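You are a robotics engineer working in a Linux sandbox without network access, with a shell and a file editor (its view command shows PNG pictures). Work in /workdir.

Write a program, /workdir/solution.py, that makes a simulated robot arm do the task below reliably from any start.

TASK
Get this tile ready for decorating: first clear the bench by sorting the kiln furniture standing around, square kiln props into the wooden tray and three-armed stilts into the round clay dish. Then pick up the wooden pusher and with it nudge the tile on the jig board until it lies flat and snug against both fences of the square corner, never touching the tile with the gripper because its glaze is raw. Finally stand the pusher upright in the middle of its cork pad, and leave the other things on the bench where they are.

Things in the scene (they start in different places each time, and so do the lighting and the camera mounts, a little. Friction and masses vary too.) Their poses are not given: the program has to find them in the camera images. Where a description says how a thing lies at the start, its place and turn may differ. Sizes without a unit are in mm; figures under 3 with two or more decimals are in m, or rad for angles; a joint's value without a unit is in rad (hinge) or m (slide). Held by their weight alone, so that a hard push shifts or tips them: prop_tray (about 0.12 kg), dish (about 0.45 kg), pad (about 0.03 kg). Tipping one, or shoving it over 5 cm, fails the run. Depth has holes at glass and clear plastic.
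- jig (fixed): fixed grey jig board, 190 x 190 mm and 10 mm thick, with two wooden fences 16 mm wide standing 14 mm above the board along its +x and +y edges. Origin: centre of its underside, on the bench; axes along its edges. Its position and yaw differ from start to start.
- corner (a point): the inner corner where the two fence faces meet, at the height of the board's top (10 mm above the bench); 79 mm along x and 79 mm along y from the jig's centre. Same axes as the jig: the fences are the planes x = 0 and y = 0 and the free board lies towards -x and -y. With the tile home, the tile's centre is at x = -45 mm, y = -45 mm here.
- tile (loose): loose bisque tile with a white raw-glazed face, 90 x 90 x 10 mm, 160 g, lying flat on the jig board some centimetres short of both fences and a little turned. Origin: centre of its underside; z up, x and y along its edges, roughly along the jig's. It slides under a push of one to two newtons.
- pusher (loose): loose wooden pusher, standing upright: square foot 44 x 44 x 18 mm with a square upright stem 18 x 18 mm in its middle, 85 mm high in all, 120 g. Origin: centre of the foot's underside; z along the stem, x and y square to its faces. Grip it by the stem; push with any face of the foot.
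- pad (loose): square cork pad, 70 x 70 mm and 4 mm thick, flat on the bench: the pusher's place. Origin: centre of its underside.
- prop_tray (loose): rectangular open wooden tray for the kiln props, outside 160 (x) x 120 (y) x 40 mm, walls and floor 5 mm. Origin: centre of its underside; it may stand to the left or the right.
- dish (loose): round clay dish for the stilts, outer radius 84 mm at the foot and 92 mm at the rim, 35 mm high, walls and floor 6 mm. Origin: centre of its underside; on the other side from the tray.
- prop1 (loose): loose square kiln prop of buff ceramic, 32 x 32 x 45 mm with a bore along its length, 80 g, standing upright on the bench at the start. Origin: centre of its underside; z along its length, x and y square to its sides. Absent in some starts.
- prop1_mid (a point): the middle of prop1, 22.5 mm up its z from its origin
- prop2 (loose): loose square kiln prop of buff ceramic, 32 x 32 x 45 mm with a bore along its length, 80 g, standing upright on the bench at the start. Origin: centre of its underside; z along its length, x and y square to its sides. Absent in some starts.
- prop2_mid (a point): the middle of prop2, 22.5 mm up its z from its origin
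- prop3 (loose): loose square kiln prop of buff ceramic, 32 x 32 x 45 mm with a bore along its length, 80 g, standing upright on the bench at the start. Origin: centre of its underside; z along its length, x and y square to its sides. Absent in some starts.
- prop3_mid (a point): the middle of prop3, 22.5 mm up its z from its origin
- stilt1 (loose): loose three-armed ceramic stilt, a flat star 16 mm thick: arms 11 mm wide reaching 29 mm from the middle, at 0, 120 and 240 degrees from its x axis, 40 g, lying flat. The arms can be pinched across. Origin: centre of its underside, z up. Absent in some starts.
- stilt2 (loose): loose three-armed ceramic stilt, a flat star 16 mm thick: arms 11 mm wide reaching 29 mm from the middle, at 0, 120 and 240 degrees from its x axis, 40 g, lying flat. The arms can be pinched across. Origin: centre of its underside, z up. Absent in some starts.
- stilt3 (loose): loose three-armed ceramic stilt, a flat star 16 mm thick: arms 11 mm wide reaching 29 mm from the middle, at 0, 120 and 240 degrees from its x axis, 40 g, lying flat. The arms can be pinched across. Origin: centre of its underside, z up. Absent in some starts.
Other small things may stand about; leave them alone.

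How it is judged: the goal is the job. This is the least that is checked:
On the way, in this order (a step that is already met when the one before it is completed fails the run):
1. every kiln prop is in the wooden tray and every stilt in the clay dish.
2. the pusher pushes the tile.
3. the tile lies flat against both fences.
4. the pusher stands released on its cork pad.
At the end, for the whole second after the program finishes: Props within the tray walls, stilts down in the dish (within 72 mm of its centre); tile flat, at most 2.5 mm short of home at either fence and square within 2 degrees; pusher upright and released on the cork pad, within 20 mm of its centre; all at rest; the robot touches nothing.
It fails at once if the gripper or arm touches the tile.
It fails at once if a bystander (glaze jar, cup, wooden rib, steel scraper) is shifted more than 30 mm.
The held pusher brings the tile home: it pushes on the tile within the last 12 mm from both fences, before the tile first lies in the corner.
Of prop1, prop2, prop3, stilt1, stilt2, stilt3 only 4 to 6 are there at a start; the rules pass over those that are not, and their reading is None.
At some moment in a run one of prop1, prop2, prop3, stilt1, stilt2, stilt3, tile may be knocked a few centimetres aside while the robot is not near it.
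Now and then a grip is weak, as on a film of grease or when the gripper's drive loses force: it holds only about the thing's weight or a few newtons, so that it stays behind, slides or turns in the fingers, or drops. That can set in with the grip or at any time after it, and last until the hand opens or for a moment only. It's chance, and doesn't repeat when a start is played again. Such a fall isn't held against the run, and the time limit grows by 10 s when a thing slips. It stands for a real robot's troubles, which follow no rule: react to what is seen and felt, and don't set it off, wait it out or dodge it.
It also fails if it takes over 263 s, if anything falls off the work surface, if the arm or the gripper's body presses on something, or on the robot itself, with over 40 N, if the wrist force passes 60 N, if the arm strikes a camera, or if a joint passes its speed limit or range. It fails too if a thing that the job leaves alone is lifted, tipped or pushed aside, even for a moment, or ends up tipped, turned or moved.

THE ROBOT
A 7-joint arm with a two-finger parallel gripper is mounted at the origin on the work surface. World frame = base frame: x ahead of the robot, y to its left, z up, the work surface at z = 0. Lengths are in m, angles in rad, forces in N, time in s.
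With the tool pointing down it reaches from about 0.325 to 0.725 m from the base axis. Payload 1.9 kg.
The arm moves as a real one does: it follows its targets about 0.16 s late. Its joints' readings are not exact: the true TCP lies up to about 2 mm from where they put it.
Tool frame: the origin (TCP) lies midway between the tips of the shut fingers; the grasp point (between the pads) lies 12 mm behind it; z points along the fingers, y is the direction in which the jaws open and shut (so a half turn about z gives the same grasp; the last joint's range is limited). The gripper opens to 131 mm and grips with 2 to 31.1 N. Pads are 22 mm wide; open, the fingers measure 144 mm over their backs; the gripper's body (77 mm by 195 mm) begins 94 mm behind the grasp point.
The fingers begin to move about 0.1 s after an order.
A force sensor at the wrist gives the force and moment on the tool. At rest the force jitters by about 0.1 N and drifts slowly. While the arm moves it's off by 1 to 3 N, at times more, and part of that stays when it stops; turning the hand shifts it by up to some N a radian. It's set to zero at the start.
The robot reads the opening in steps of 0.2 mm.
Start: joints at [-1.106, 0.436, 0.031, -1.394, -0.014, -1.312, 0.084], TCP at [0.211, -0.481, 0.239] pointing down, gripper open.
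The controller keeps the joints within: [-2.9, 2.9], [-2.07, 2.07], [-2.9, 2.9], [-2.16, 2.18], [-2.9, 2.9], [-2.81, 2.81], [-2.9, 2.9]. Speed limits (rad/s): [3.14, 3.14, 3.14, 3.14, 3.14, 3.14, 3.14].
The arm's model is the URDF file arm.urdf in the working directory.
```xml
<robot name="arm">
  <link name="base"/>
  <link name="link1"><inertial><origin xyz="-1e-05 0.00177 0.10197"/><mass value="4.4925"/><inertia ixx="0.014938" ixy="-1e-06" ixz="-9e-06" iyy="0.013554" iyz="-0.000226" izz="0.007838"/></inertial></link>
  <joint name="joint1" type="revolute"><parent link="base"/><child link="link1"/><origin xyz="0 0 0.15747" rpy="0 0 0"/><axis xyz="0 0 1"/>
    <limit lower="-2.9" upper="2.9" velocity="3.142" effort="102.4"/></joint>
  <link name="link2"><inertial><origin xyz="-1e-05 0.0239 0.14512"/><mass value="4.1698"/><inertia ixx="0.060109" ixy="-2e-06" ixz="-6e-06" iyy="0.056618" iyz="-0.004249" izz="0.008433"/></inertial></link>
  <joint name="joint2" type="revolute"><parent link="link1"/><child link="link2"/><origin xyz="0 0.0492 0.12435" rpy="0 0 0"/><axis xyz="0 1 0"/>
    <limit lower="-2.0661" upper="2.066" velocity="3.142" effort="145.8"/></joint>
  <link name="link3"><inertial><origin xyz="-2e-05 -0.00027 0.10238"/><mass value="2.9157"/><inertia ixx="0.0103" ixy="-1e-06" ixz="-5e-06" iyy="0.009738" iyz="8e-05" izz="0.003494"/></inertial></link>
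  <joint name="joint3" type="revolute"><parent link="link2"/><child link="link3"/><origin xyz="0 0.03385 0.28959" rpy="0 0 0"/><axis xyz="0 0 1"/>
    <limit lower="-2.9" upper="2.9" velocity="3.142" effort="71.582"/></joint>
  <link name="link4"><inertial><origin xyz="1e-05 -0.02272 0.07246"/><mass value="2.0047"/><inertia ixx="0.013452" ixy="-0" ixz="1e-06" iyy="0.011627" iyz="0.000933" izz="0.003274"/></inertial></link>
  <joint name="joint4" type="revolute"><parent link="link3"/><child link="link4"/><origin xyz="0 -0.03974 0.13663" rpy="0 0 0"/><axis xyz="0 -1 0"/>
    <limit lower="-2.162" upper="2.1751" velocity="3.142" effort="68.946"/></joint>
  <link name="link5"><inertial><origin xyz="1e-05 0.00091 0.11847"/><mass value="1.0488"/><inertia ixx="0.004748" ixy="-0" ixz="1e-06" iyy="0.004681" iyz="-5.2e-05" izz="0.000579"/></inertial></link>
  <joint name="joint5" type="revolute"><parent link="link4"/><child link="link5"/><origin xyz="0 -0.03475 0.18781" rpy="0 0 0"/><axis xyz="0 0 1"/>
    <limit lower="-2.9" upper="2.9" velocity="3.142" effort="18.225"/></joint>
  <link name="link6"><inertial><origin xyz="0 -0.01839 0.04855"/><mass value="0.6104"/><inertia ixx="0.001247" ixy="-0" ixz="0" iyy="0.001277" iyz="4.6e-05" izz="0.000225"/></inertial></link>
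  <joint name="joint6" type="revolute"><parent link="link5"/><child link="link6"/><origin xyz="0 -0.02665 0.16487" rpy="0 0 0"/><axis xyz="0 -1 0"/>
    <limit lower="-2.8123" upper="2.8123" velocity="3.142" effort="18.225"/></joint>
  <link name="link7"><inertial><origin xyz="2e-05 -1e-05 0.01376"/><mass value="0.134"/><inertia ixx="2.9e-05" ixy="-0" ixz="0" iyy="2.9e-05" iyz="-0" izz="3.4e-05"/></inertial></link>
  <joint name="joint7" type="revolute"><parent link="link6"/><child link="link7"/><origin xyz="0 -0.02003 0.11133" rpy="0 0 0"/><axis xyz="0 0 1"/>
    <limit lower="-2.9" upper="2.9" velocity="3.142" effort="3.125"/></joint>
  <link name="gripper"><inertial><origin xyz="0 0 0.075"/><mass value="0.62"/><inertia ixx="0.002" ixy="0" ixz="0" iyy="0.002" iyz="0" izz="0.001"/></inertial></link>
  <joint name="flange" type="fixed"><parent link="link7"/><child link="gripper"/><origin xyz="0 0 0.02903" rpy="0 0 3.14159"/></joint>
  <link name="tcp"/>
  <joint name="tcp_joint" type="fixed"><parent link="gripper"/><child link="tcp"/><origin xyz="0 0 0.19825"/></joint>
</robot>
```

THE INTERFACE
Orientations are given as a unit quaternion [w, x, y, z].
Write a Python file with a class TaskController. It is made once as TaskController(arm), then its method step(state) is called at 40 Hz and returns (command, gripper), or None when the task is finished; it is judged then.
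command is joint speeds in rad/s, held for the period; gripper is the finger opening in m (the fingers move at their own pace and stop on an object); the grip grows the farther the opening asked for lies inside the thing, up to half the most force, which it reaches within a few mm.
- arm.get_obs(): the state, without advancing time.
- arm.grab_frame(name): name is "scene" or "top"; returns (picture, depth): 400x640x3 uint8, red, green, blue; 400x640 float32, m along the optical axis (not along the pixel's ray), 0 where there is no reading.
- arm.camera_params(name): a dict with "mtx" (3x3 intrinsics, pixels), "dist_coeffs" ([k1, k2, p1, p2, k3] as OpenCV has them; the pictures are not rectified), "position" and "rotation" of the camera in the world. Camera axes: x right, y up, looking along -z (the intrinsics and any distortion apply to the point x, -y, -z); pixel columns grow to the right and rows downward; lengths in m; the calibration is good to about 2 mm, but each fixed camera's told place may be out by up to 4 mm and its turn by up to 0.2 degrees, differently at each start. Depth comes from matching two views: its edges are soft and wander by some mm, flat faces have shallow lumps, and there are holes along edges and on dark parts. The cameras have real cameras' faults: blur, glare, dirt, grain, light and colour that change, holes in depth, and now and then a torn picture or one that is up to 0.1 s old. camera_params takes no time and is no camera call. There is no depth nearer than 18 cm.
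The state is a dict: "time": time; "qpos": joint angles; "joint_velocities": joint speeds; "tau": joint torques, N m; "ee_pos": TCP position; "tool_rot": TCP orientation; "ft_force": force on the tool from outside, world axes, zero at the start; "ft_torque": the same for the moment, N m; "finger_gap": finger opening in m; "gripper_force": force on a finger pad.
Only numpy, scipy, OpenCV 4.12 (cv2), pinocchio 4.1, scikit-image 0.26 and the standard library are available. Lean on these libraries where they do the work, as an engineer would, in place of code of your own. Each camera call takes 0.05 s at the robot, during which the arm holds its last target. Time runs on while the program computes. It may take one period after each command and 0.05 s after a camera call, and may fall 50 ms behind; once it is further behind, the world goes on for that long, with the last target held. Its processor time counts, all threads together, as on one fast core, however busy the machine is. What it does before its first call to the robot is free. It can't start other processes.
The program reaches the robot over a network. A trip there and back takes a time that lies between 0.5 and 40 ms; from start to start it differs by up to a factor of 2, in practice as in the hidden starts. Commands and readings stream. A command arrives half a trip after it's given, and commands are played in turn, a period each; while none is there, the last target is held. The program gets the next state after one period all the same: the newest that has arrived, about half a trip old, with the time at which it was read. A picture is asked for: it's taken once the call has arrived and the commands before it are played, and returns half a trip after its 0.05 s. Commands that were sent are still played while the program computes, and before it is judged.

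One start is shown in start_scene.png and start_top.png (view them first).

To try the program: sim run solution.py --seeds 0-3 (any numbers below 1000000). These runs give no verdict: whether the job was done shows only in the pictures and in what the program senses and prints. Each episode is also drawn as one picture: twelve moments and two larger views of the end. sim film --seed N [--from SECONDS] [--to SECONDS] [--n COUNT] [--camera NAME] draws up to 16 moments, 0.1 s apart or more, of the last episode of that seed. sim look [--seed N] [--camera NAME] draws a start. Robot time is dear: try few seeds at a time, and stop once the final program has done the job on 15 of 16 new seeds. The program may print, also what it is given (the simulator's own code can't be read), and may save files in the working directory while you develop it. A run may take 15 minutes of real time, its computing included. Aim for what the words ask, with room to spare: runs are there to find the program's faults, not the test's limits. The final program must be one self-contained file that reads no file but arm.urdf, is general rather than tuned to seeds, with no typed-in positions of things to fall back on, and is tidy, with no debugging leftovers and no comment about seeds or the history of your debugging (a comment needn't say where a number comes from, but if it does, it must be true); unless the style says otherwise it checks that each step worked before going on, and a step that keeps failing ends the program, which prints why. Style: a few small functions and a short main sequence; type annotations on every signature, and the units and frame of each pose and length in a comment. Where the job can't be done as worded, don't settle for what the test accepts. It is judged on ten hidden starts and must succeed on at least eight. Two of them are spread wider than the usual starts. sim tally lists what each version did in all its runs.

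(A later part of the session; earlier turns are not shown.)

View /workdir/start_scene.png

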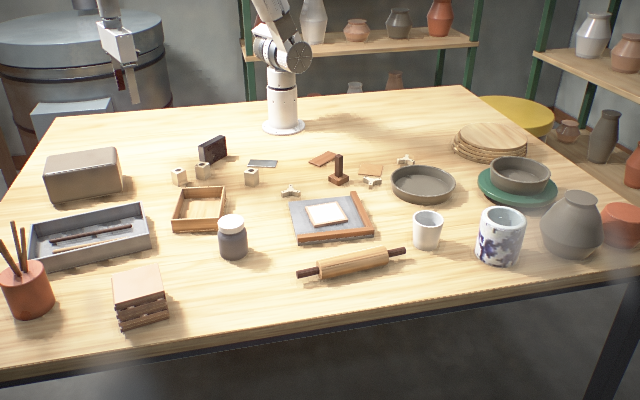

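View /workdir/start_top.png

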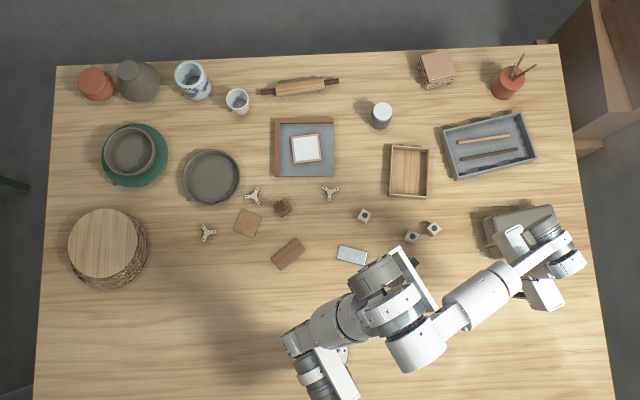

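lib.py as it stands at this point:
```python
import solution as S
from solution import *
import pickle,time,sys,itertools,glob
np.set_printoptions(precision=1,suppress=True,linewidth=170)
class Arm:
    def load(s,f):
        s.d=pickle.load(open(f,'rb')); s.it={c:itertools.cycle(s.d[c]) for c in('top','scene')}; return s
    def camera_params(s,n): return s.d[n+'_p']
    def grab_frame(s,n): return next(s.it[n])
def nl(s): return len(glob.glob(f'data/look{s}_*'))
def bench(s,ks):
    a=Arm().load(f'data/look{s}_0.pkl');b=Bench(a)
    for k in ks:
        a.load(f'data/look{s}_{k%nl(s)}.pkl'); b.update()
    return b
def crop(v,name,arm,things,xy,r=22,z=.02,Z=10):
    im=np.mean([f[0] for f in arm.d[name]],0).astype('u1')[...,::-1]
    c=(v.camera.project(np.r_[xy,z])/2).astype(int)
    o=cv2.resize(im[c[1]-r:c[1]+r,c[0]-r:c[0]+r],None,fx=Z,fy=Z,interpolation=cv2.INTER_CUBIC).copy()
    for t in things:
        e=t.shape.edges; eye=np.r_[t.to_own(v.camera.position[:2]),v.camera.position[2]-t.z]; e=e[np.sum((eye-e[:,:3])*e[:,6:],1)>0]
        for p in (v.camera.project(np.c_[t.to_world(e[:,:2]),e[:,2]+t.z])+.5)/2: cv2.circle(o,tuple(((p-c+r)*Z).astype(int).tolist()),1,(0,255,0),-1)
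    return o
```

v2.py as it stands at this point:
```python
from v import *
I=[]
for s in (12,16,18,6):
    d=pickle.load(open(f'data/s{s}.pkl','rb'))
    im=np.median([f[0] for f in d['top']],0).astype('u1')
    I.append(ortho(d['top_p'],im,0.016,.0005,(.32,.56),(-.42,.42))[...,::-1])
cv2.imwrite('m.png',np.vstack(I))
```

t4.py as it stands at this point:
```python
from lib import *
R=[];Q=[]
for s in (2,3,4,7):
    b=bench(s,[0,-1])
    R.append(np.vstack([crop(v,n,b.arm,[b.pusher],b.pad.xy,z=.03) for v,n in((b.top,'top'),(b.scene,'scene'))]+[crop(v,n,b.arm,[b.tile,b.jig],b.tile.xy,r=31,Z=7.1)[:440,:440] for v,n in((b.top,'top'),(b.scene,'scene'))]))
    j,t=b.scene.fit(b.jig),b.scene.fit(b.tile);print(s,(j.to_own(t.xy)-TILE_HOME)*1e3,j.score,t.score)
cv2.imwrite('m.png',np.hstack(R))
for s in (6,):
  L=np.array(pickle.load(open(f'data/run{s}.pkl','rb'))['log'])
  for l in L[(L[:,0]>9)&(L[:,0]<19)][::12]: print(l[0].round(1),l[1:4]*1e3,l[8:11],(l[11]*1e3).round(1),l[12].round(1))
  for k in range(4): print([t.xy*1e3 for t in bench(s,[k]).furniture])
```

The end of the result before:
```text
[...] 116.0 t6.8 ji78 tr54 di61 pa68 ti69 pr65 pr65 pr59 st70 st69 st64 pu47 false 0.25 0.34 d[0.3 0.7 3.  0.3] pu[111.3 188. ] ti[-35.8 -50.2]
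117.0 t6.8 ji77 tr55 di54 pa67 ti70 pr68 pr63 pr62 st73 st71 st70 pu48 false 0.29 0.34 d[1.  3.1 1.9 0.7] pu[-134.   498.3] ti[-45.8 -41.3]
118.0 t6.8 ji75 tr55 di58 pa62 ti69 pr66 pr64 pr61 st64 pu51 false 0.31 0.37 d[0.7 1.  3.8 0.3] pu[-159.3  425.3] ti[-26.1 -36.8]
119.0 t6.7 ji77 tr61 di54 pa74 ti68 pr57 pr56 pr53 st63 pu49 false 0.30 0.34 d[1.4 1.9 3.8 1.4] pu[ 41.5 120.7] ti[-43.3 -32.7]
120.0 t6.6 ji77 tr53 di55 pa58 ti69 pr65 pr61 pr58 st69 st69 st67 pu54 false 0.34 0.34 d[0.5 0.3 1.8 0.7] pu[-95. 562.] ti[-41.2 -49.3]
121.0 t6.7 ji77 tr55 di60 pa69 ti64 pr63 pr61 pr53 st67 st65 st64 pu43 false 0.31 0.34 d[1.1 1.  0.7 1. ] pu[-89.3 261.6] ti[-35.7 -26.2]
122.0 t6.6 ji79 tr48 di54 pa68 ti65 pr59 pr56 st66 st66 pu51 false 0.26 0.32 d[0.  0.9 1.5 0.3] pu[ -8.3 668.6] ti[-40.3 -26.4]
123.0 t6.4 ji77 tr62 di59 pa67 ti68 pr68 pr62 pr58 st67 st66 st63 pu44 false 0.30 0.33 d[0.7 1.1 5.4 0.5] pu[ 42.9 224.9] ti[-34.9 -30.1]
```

```bash
cd /workdir; cat > t6.py <<'E'
from lib import *
from multiprocessing import Pool
dots=np.vstack([ring(circle(.003,8)+turn([.0235,0],y),.016) for y in ARMS])
V={'base':STILT,'walls':replace(STILT,edges=np.vstack([STILT.edges,walls(STAR,0)])),'dots':replace(STILT,edges=np.vstack([STILT.edges,dots[::2]]))}
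def go(s):
    S.FRAMES=5
    b=Bench(Arm().load(f'data/s{s}.pkl'));b.update();o={}
    true=[t for t in b.furniture if t.shape is STILT]
    false=b.top.search(STILT,0,away_from(true,.005),10)
    for n,sh in V.items():
        for m,v in(('top',[b.top]),('joint',b.views)):
            o[n+m]=(min(fit(v,replace(t,shape=sh)).score for t in true),max(fit(v,replace(t,shape=sh)).score for t in false))
    return o
def g2(s):
    S.FRAMES=7
    b=bench(s,[0,-1]);o=f'{s} '
    for w in(.078,.08,.082):
        t=fit([b.top],replace(b.tile,shape=replace(TILE,edges=ring(rect(w,w),.01))),.001)
        o+=f'{t.score:.2f}{(b.jig.to_own(t.xy)-TILE_HOME)*1e3} {np.degrees(nearest_turn(t.yaw-b.jig.yaw,0,np.pi/2)):.1f} | '
    J=replace(JIG,edges=np.vstack([JIG.edges,walls(FENCES[[0,1,2,3,4,5]],.01),walls(rect(.19,.19),0)]))
    j=fit(b.views,replace(b.jig,shape=J),.001); o+=f'{j.score:.2f} {(j.xy-b.jig.xy)*1e3}'
    return o
if __name__=='__main__':
    p=Pool(4);r=p.map(go,range(24))
    for k in r[0]: a=np.array([x[k] for x in r]);print(k,(np.sort(a[:,0])[:4]*100),np.sort(a[:,1])[-4:]*100)
    print('\n'.join(p.map(g2,range(2,8))))
E
OMP_NUM_THREADS=1 python t6.py
python - <<'E'
from lib import *
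import matplotlib
E
cat > lg.py <<'E'
from lib import *
s,a,b,n=sys.argv[1:5]
L=np.array(pickle.load(open(f'data/run{s}.pkl','rb'))['log'])
for l in L[(L[:,0]>float(a))&(L[:,0]<float(b))][::int(n)]: print(l[0].round(2),l[1:4]*1e3,l[7].round(2),l[8:11],(l[11]*1e3).round(1),l[12].round(1))
E
python lg.py 4 57 60.5 4; python lg.py 5 120 142 10
```

```text
basetop [46.8 53.6 59.7 62. ] [35.9 36.9 37.1 37.8]
basejoint [45.9 47.9 50.8 51.1] [27.8 28.3 28.9 30. ]
wallstop [44.1 48.5 49.8 52.4] [35.5 36.6 37.9 38.1]
wallsjoint [44.2 45.  45.5 46.6] [27.1 27.4 27.9 28.7]
dotstop [48.3 54.  58.  58.8] [30.2 30.7 31.  32.6]
dotsjoint [43.3 44.1 47.7 47.9] [23.9 24.6 25.9 25.9]
2 0.67[1.5 1.6] -0.0 | 0.67[2.6 2.2] -0.2 | 0.68[-2.1 -2.5] 0.1 | 0.71 [-0.3  0.2]
3 0.70[0.7 1.7] 0.7 | 0.70[1.4 2.2] 0.4 | 0.70[ 1.8 -1.2] -0.8 | 0.69 [-0.3  0.2]
4 0.75[1.1 1.5] -0.0 | 0.74[2.1 2.2] -0.0 | 0.71[2.6 3.1] 0.1 | 0.72 [-0.2  0.3]
5 0.73[1.2 1.1] 0.3 | 0.72[2.1 1.9] -0.2 | 0.72[ 2.6 -2. ] -0.3 | 0.67 [0.5 0.5]
6 0.73[ 0.8 -0.1] -0.2 | 0.71[1.4 1. ] -0.5 | 0.68[2.5 1.7] -0.8 | 0.71 [0. 0.]
7 0.66[0.1 2.1] 0.3 | 0.67[0.7 3.1] 0.6 | 0.67[-3.9 -1.6] 0.8 | 0.67 [-0.3  0. ]
57.02 [414.6 -24.9  70.2] 0.14 [ 2.3 -1.4  0.7] 29.0 0.0
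57.12 [414.6 -24.9  55.3] 0.14 [ 2.3 -1.8  0.4] 29.0 0.0
57.22 [414.3 -24.9  41.4] 0.14 [ 2.2 -1.4  1. ] 29.0 0.0
57.32 [414.  -24.8  31.1] 0.14 [ 2.9 -1.6 -0.1] 29.0 0.0
57.42 [414.1 -24.7  26. ] 0.14 [ 3.1 -1.4 -0.7] 29.0 0.0
57.52 [414.5 -24.7  24.8] 0.14 [ 3.  -0.9  0. ] 29.0 0.0
57.62 [414.8 -24.6  24.6] 0.14 [ 2.8 -0.9 -0.1] 29.0 0.0
57.72 [414.7 -24.6  24.6] 0.14 [ 2.7 -0.7  0.2] 29.0 0.0
57.82 [414.6 -24.6  24.5] 0.14 [ 3.  -0.9 -0.1] 29.0 0.0
57.92 [414.6 -24.6  24.3] 0.14 [ 3.2 -1.2  0.3] 29.0 0.0
58.02 [414.7 -24.6  23.3] 0.14 [ 3.1 -0.8  0.3] 29.0 0.0
58.12 [414.5 -24.6  21.2] 0.14 [ 2.8 -1.3  0.1] 29.0 0.0
58.22 [414.4 -24.6  18.7] 0.14 [ 2.7 -1.  -0.1] 29.0 0.0
58.32 [414.4 -24.6  16.2] 0.14 [ 3.5 -1.2 -0.2] 29.0 0.0
58.42 [414.4 -24.6  13.7] 0.14 [ 2.9 -1.3 -0.1] 29.0 0.0
58.52 [414.4 -24.6  11.3] 0.14 [ 2.8 -1.   0.5] 29.0 0.0
58.62 [414.4 -24.5   8.8] 0.14 [ 2.5 -1.   0.4] 29.0 0.0
58.72 [414.4 -24.5   6.4] 0.14 [ 3.1 -0.8  0.3] 29.0 0.0
58.82 [414.3 -24.5   4.8] 0.14 [ 2.8 -0.8  0.3] 29.0 0.0
58.92 [414.4 -24.6   4.4] 0.14 [ 2.9 -0.9  0.2] 29.0 0.0
59.02 [414.5 -24.6   4.3] 0.14 [ 2.8 -0.8  0.4] 29.0 0.0
59.12 [414.5 -24.6   4.3] 0.14 [ 2.9 -0.9  0.3] 27.3 0.0
59.22 [414.4 -24.5   4.3] 0.14 [ 2.4 -0.  -0.8] 11.0 10.7
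59.32 [414.4 -24.6   4.3] 0.14 [ 2.8 -1.1  0.4] 11.0 15.5
59.51 [414.4 -24.6   4.3] 0.14 [ 3.1 -1.   0.5] 11.0 1.7
59.61 [414.4 -24.6   4.3] 0.14 [ 3.3 -1.1  0.3] 11.0 1.7
59.71 [412.6 -24.6   6.2] 0.14 [ 3.1 -0.2 -0.6] 11.0 1.7
59.81 [413.3 -24.6  14. ] 0.14 [ 3.3 -0.6 -1. ] 11.0 1.7
59.91 [414.2 -24.6  24.5] 0.14 [ 3.6 -1.9  0.5] 1.7 0.0
60.01 [415.3 -24.6  32.9] 0.14 [ 3.1 -1.4  0.4] 0.5 0.0
60.11 [412.9 -24.6  39.1] 0.14 [ 3.2 -1.  -2. ] 0.5 0.0
60.21 [412.7 -24.6  57.3] 0.14 [ 1.9 -0.  -1.2] 0.5 0.0
60.31 [413.8 -24.6  84.7] 0.14 [ 3.2 -1.2  0.1] 0.5 0.0
60.41 [414.2 -24.6 114.4] 0.14 [ 3.8  0.1 -0.3] 0.5 0.0
120.01 [617.4 -19.2  38.3] -0.13 [-1.  -2.1 -1.5] 17.8 15.5
120.26 [618.  -14.2  38.3] -0.13 [-1.5 -1.9 -1.6] 17.8 15.5
120.51 [618.7  -9.2  38.3] -0.13 [-1.6 -1.9 -0.8] 17.8 15.5
120.76 [619.4  -4.2  38.3] -0.13 [-1.2 -1.9 -1.3] 17.8 15.5
121.01 [620.    0.8  38.3] -0.13 [-1.5 -1.8 -1.1] 17.8 15.5
121.26 [620.7   5.7  38.3] -0.13 [-1.4 -1.9 -1.4] 17.8 15.5
121.51 [621.3  10.7  38.3] -0.13 [-1.3 -1.7 -1.4] 17.8 15.5
121.76 [622.   15.7  38.3] -0.13 [-1.8 -1.8 -1.9] 17.8 15.5
122.01 [622.6  20.6  38.3] -0.13 [-1.5 -2.  -1.1] 17.8 15.5
122.26 [623.3  25.6  38.3] -0.13 [-1.8 -2.3 -1.2] 17.8 15.5
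122.51 [624.   30.5  38.3] -0.13 [-1.8 -1.9 -1.1] 17.8 15.5
122.76 [624.4  34.1  38.3] -0.13 [-1.4 -1.7 -1.4] 17.8 15.5
123.01 [624.5  34.4  38.3] -0.13 [-1.6 -2.1 -1.7] 17.8 15.5
123.26 [624.7  35.9  38.3] -0.13 [-1.5 -1.8 -1.7] 17.8 15.5
123.51 [624.9  37.4  38.3] -0.13 [-1.6 -1.7 -1.4] 17.8 15.5
123.76 [625.1  38.9  38.3] -0.13 [-1.7 -1.8 -1.4] 17.8 15.5
124.01 [625.3  40.4  38.3] -0.13 [-1.5 -1.9 -1.4] 17.8 15.5
124.26 [625.5  41.4  38.3] -0.13 [-1.6 -2.5 -1.3] 17.8 15.5
124.51 [625.8  41.7  38.4] -0.13 [-1.4 -4.  -1.5] 17.8 15.5
124.76 [626.   41.9  38.5] -0.13 [-1.3 -5.7 -1.7] 17.8 15.6
125.01 [626.   41.8  38.4] -0.13 [-0.9 -4.5 -0.7] 17.8 15.6
125.26 [624.6  41.3  37.6] -0.13 [-1.5 -1.4 -0.8] 17.8 15.5
125.51 [624.2  33.5  38.2] -0.13 [-1.5 -1.6 -1.5] 17.8 15.5
126.18 [624.1  31.7  38.3] -0.13 [-1.4 -1.4 -1.5] 17.8 15.5
126.43 [617.1  31.5  38.1] -0.13 [-1.8 -1.6 -1. ] 17.8 15.5
126.68 [595.4  34.9  38.9] -0.13 [-0.9 -0.8 -1. ] 17.8 15.5
126.93 [570.9  37.9  39.3] -0.13 [-2.2 -0.8 -0.7] 17.8 15.5
127.18 [551.7  40.   39.6] -0.13 [-1.6 -1.7 -1.5] 17.8 15.5
127.43 [547.6  40.3  38.5] -0.11 [-1.5 -1.3 -1.2] 17.8 15.5
127.68 [547.3  40.4  38.3] 0.17 [-2.3 -2.1 -1.5] 17.8 15.5
127.93 [547.4  40.4  38.3] 0.57 [-1.9 -2.4 -1.3] 17.8 15.5
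128.18 [547.3  40.4  38.3] 0.98 [-2.4 -2.9 -0.6] 17.8 15.5
128.43 [547.4  40.4  38.3] 1.34 [-1.4 -3.8 -0.9] 17.8 15.5
128.68 [547.4  40.4  38.3] 1.44 [ 0.6 -4.3 -1.5] 17.8 15.5
128.93 [547.3  41.1  38.3] 1.44 [-0.1 -4.4 -1.8] 17.8 15.5
129.18 [549.9  60.3  38.6] 1.44 [-0.6 -3.9 -1.6] 17.8 15.5
129.43 [553.1  85.4  38.2] 1.44 [-0.3 -3.7 -1.6] 17.8 15.5
129.68 [556.2 109.7  38.1] 1.44 [ 0.5 -3.8 -2. ] 17.8 15.5
129.93 [557.1 115.8  38.2] 1.44 [ 0.3 -3.9 -1.4] 17.8 15.5
130.18 [557.2 116.   38.3] 1.44 [ 0.2 -3.8 -1.4] 17.8 15.5
130.43 [559.5 116.5  38.3] 1.44 [-0.1 -3.7 -1.5] 17.8 15.5
130.68 [564.4 115.4  38.2] 1.44 [-0.4 -3.9 -1.7] 17.8 15.5
130.93 [569.1 114.6  38.1] 1.44 [-0.2 -3.8 -1.2] 17.8 15.5
131.18 [574.2 113.9  38.2] 1.44 [-0.8 -3.8 -1.8] 17.8 15.5
131.43 [579.2 113.2  38.2] 1.44 [-0.6 -4.  -0.9] 17.8 15.5
131.68 [584.1 112.5  38.2] 1.44 [-0.2 -4.  -1.2] 17.8 15.5
131.93 [589.  111.9  38.2] 1.44 [-0.6 -3.8 -1.8] 17.8 15.5
132.18 [590.6 111.7  38.2] 1.44 [-0.3 -3.9 -1.5] 17.8 15.5
132.43 [591.6 111.6  38.3] 1.44 [-0.2 -3.5 -1.5] 17.8 15.5
132.68 [593.1 111.4  38.3] 1.44 [-0.2 -3.8 -1.4] 17.8 15.5
132.93 [594.6 111.1  38.3] 1.44 [-0.6 -3.9 -1.3] 17.8 15.5
133.18 [595.5 111.   38.1] 1.44 [-0.9 -3.5 -1.2] 17.8 15.5
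133.43 [595.8 110.7  37.7] 1.44 [-3.  -4.1 -0.7] 17.8 15.6
133.68 [596.  110.6  37.3] 1.44 [-5.4 -3.8 -0.3] 17.8 15.6
133.93 [595.8 110.7  37.7] 1.44 [-2.1 -4.1 -2. ] 17.8 15.6
134.18 [590.1 111.7  39.3] 1.44 [ 0.2 -4.  -1. ] 17.8 15.5
134.88 [587.7 111.9  38.4] 1.44 [ 0.3 -4.  -1.4] 17.8 15.5
135.12 [586.7 110.4  38.1] 1.44 [ 0.1 -4.2 -1.3] 17.8 15.5
135.38 [584.6  90.3  38.3] 1.44 [ 0.9 -3.7 -0.8] 17.8 15.5
135.62 [580.5  65.7  38.4] 1.44 [-0.4 -3.7 -1.3] 17.8 15.5
135.88 [575.8  43.3  38.5] 1.44 [ 0.3 -4.7 -1. ] 17.8 15.5
136.12 [574.   36.5  38.4] 1.44 [ 0.2 -3.7 -1.4] 17.8 15.5
136.38 [573.9  36.3  38.3] 1.25 [-0.3 -3.7 -1. ] 17.8 15.5
136.62 [573.9  36.3  38.3] 0.86 [-0.5 -3.6 -0.5] 17.8 15.5
136.88 [573.9  36.3  38.3] 0.45 [-2.3 -1.9 -0.4] 17.8 15.5
137.12 [573.8  36.3  38.3] 0.06 [-0.6 -2.4 -1.7] 17.8 15.5
137.38 [573.9  36.3  38.3] -0.13 [-0.5 -0.9 -1.2] 17.8 15.5
137.62 [573.9  36.3  38.3] -0.13 [-1.3 -1.3 -0.9] 17.8 15.5
137.88 [586.5  34.6  38.8] -0.13 [-1.3 -1.2 -1.9] 17.8 15.5
138.12 [610.6  31.2  37.9] -0.13 [-1.5 -1.5 -1.2] 17.8 15.5
138.38 [635.4  27.9  37.4] -0.13 [-1.3 -1.  -1.3] 17.8 15.5
138.62 [647.9  26.2  37.2] -0.13 [-1.3 -1.2 -1.4] 17.8 15.5
138.88 [649.   26.3  38.2] -0.13 [-1.5 -1.2 -1.4] 17.8 15.5
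139.12 [649.4  26.6  38.5] -0.13 [-1.6 -1.6 -1.5] 17.8 15.5
139.38 [649.8  30.7  38.3] -0.13 [-1.4 -1.5 -1.4] 17.8 15.5
139.62 [649.9  31.   38.3] -0.13 [-1.7 -1.6 -1.5] 17.8 15.5
139.88 [650.1  32.5  38.3] -0.13 [-1.4 -1.6 -1.4] 17.8 15.5
140.12 [650.3  34.   38.3] -0.13 [-1.7 -1.7 -1.5] 17.8 15.5
140.38 [650.5  35.5  38.3] -0.13 [-1.3 -1.4 -1.1] 17.8 15.5
140.62 [650.7  37.   38.3] -0.13 [-1.3 -1.7 -1.4] 17.8 15.5
140.88 [650.8  38.1  38.3] -0.13 [-1.3 -2.  -1.5] 17.8 15.5
141.12 [651.   38.5  38.4] -0.13 [-1.5 -3.1 -1.3] 17.8 15.5
141.38 [651.   38.6  38.4] -0.13 [-1.8 -4.7 -1.3] 17.8 15.6
141.62 [651.1  38.7  38.5] -0.13 [-2.1 -6.8 -1.4] 17.8 15.6
141.88 [651.   38.4  38. ] -0.13 [-1.4 -2.7 -1.1] 17.8 15.5
Traceback (most recent call last):
  File "<stdin>", line 2, in <module>
ModuleNotFoundError: No module named 'matplotlib'
```

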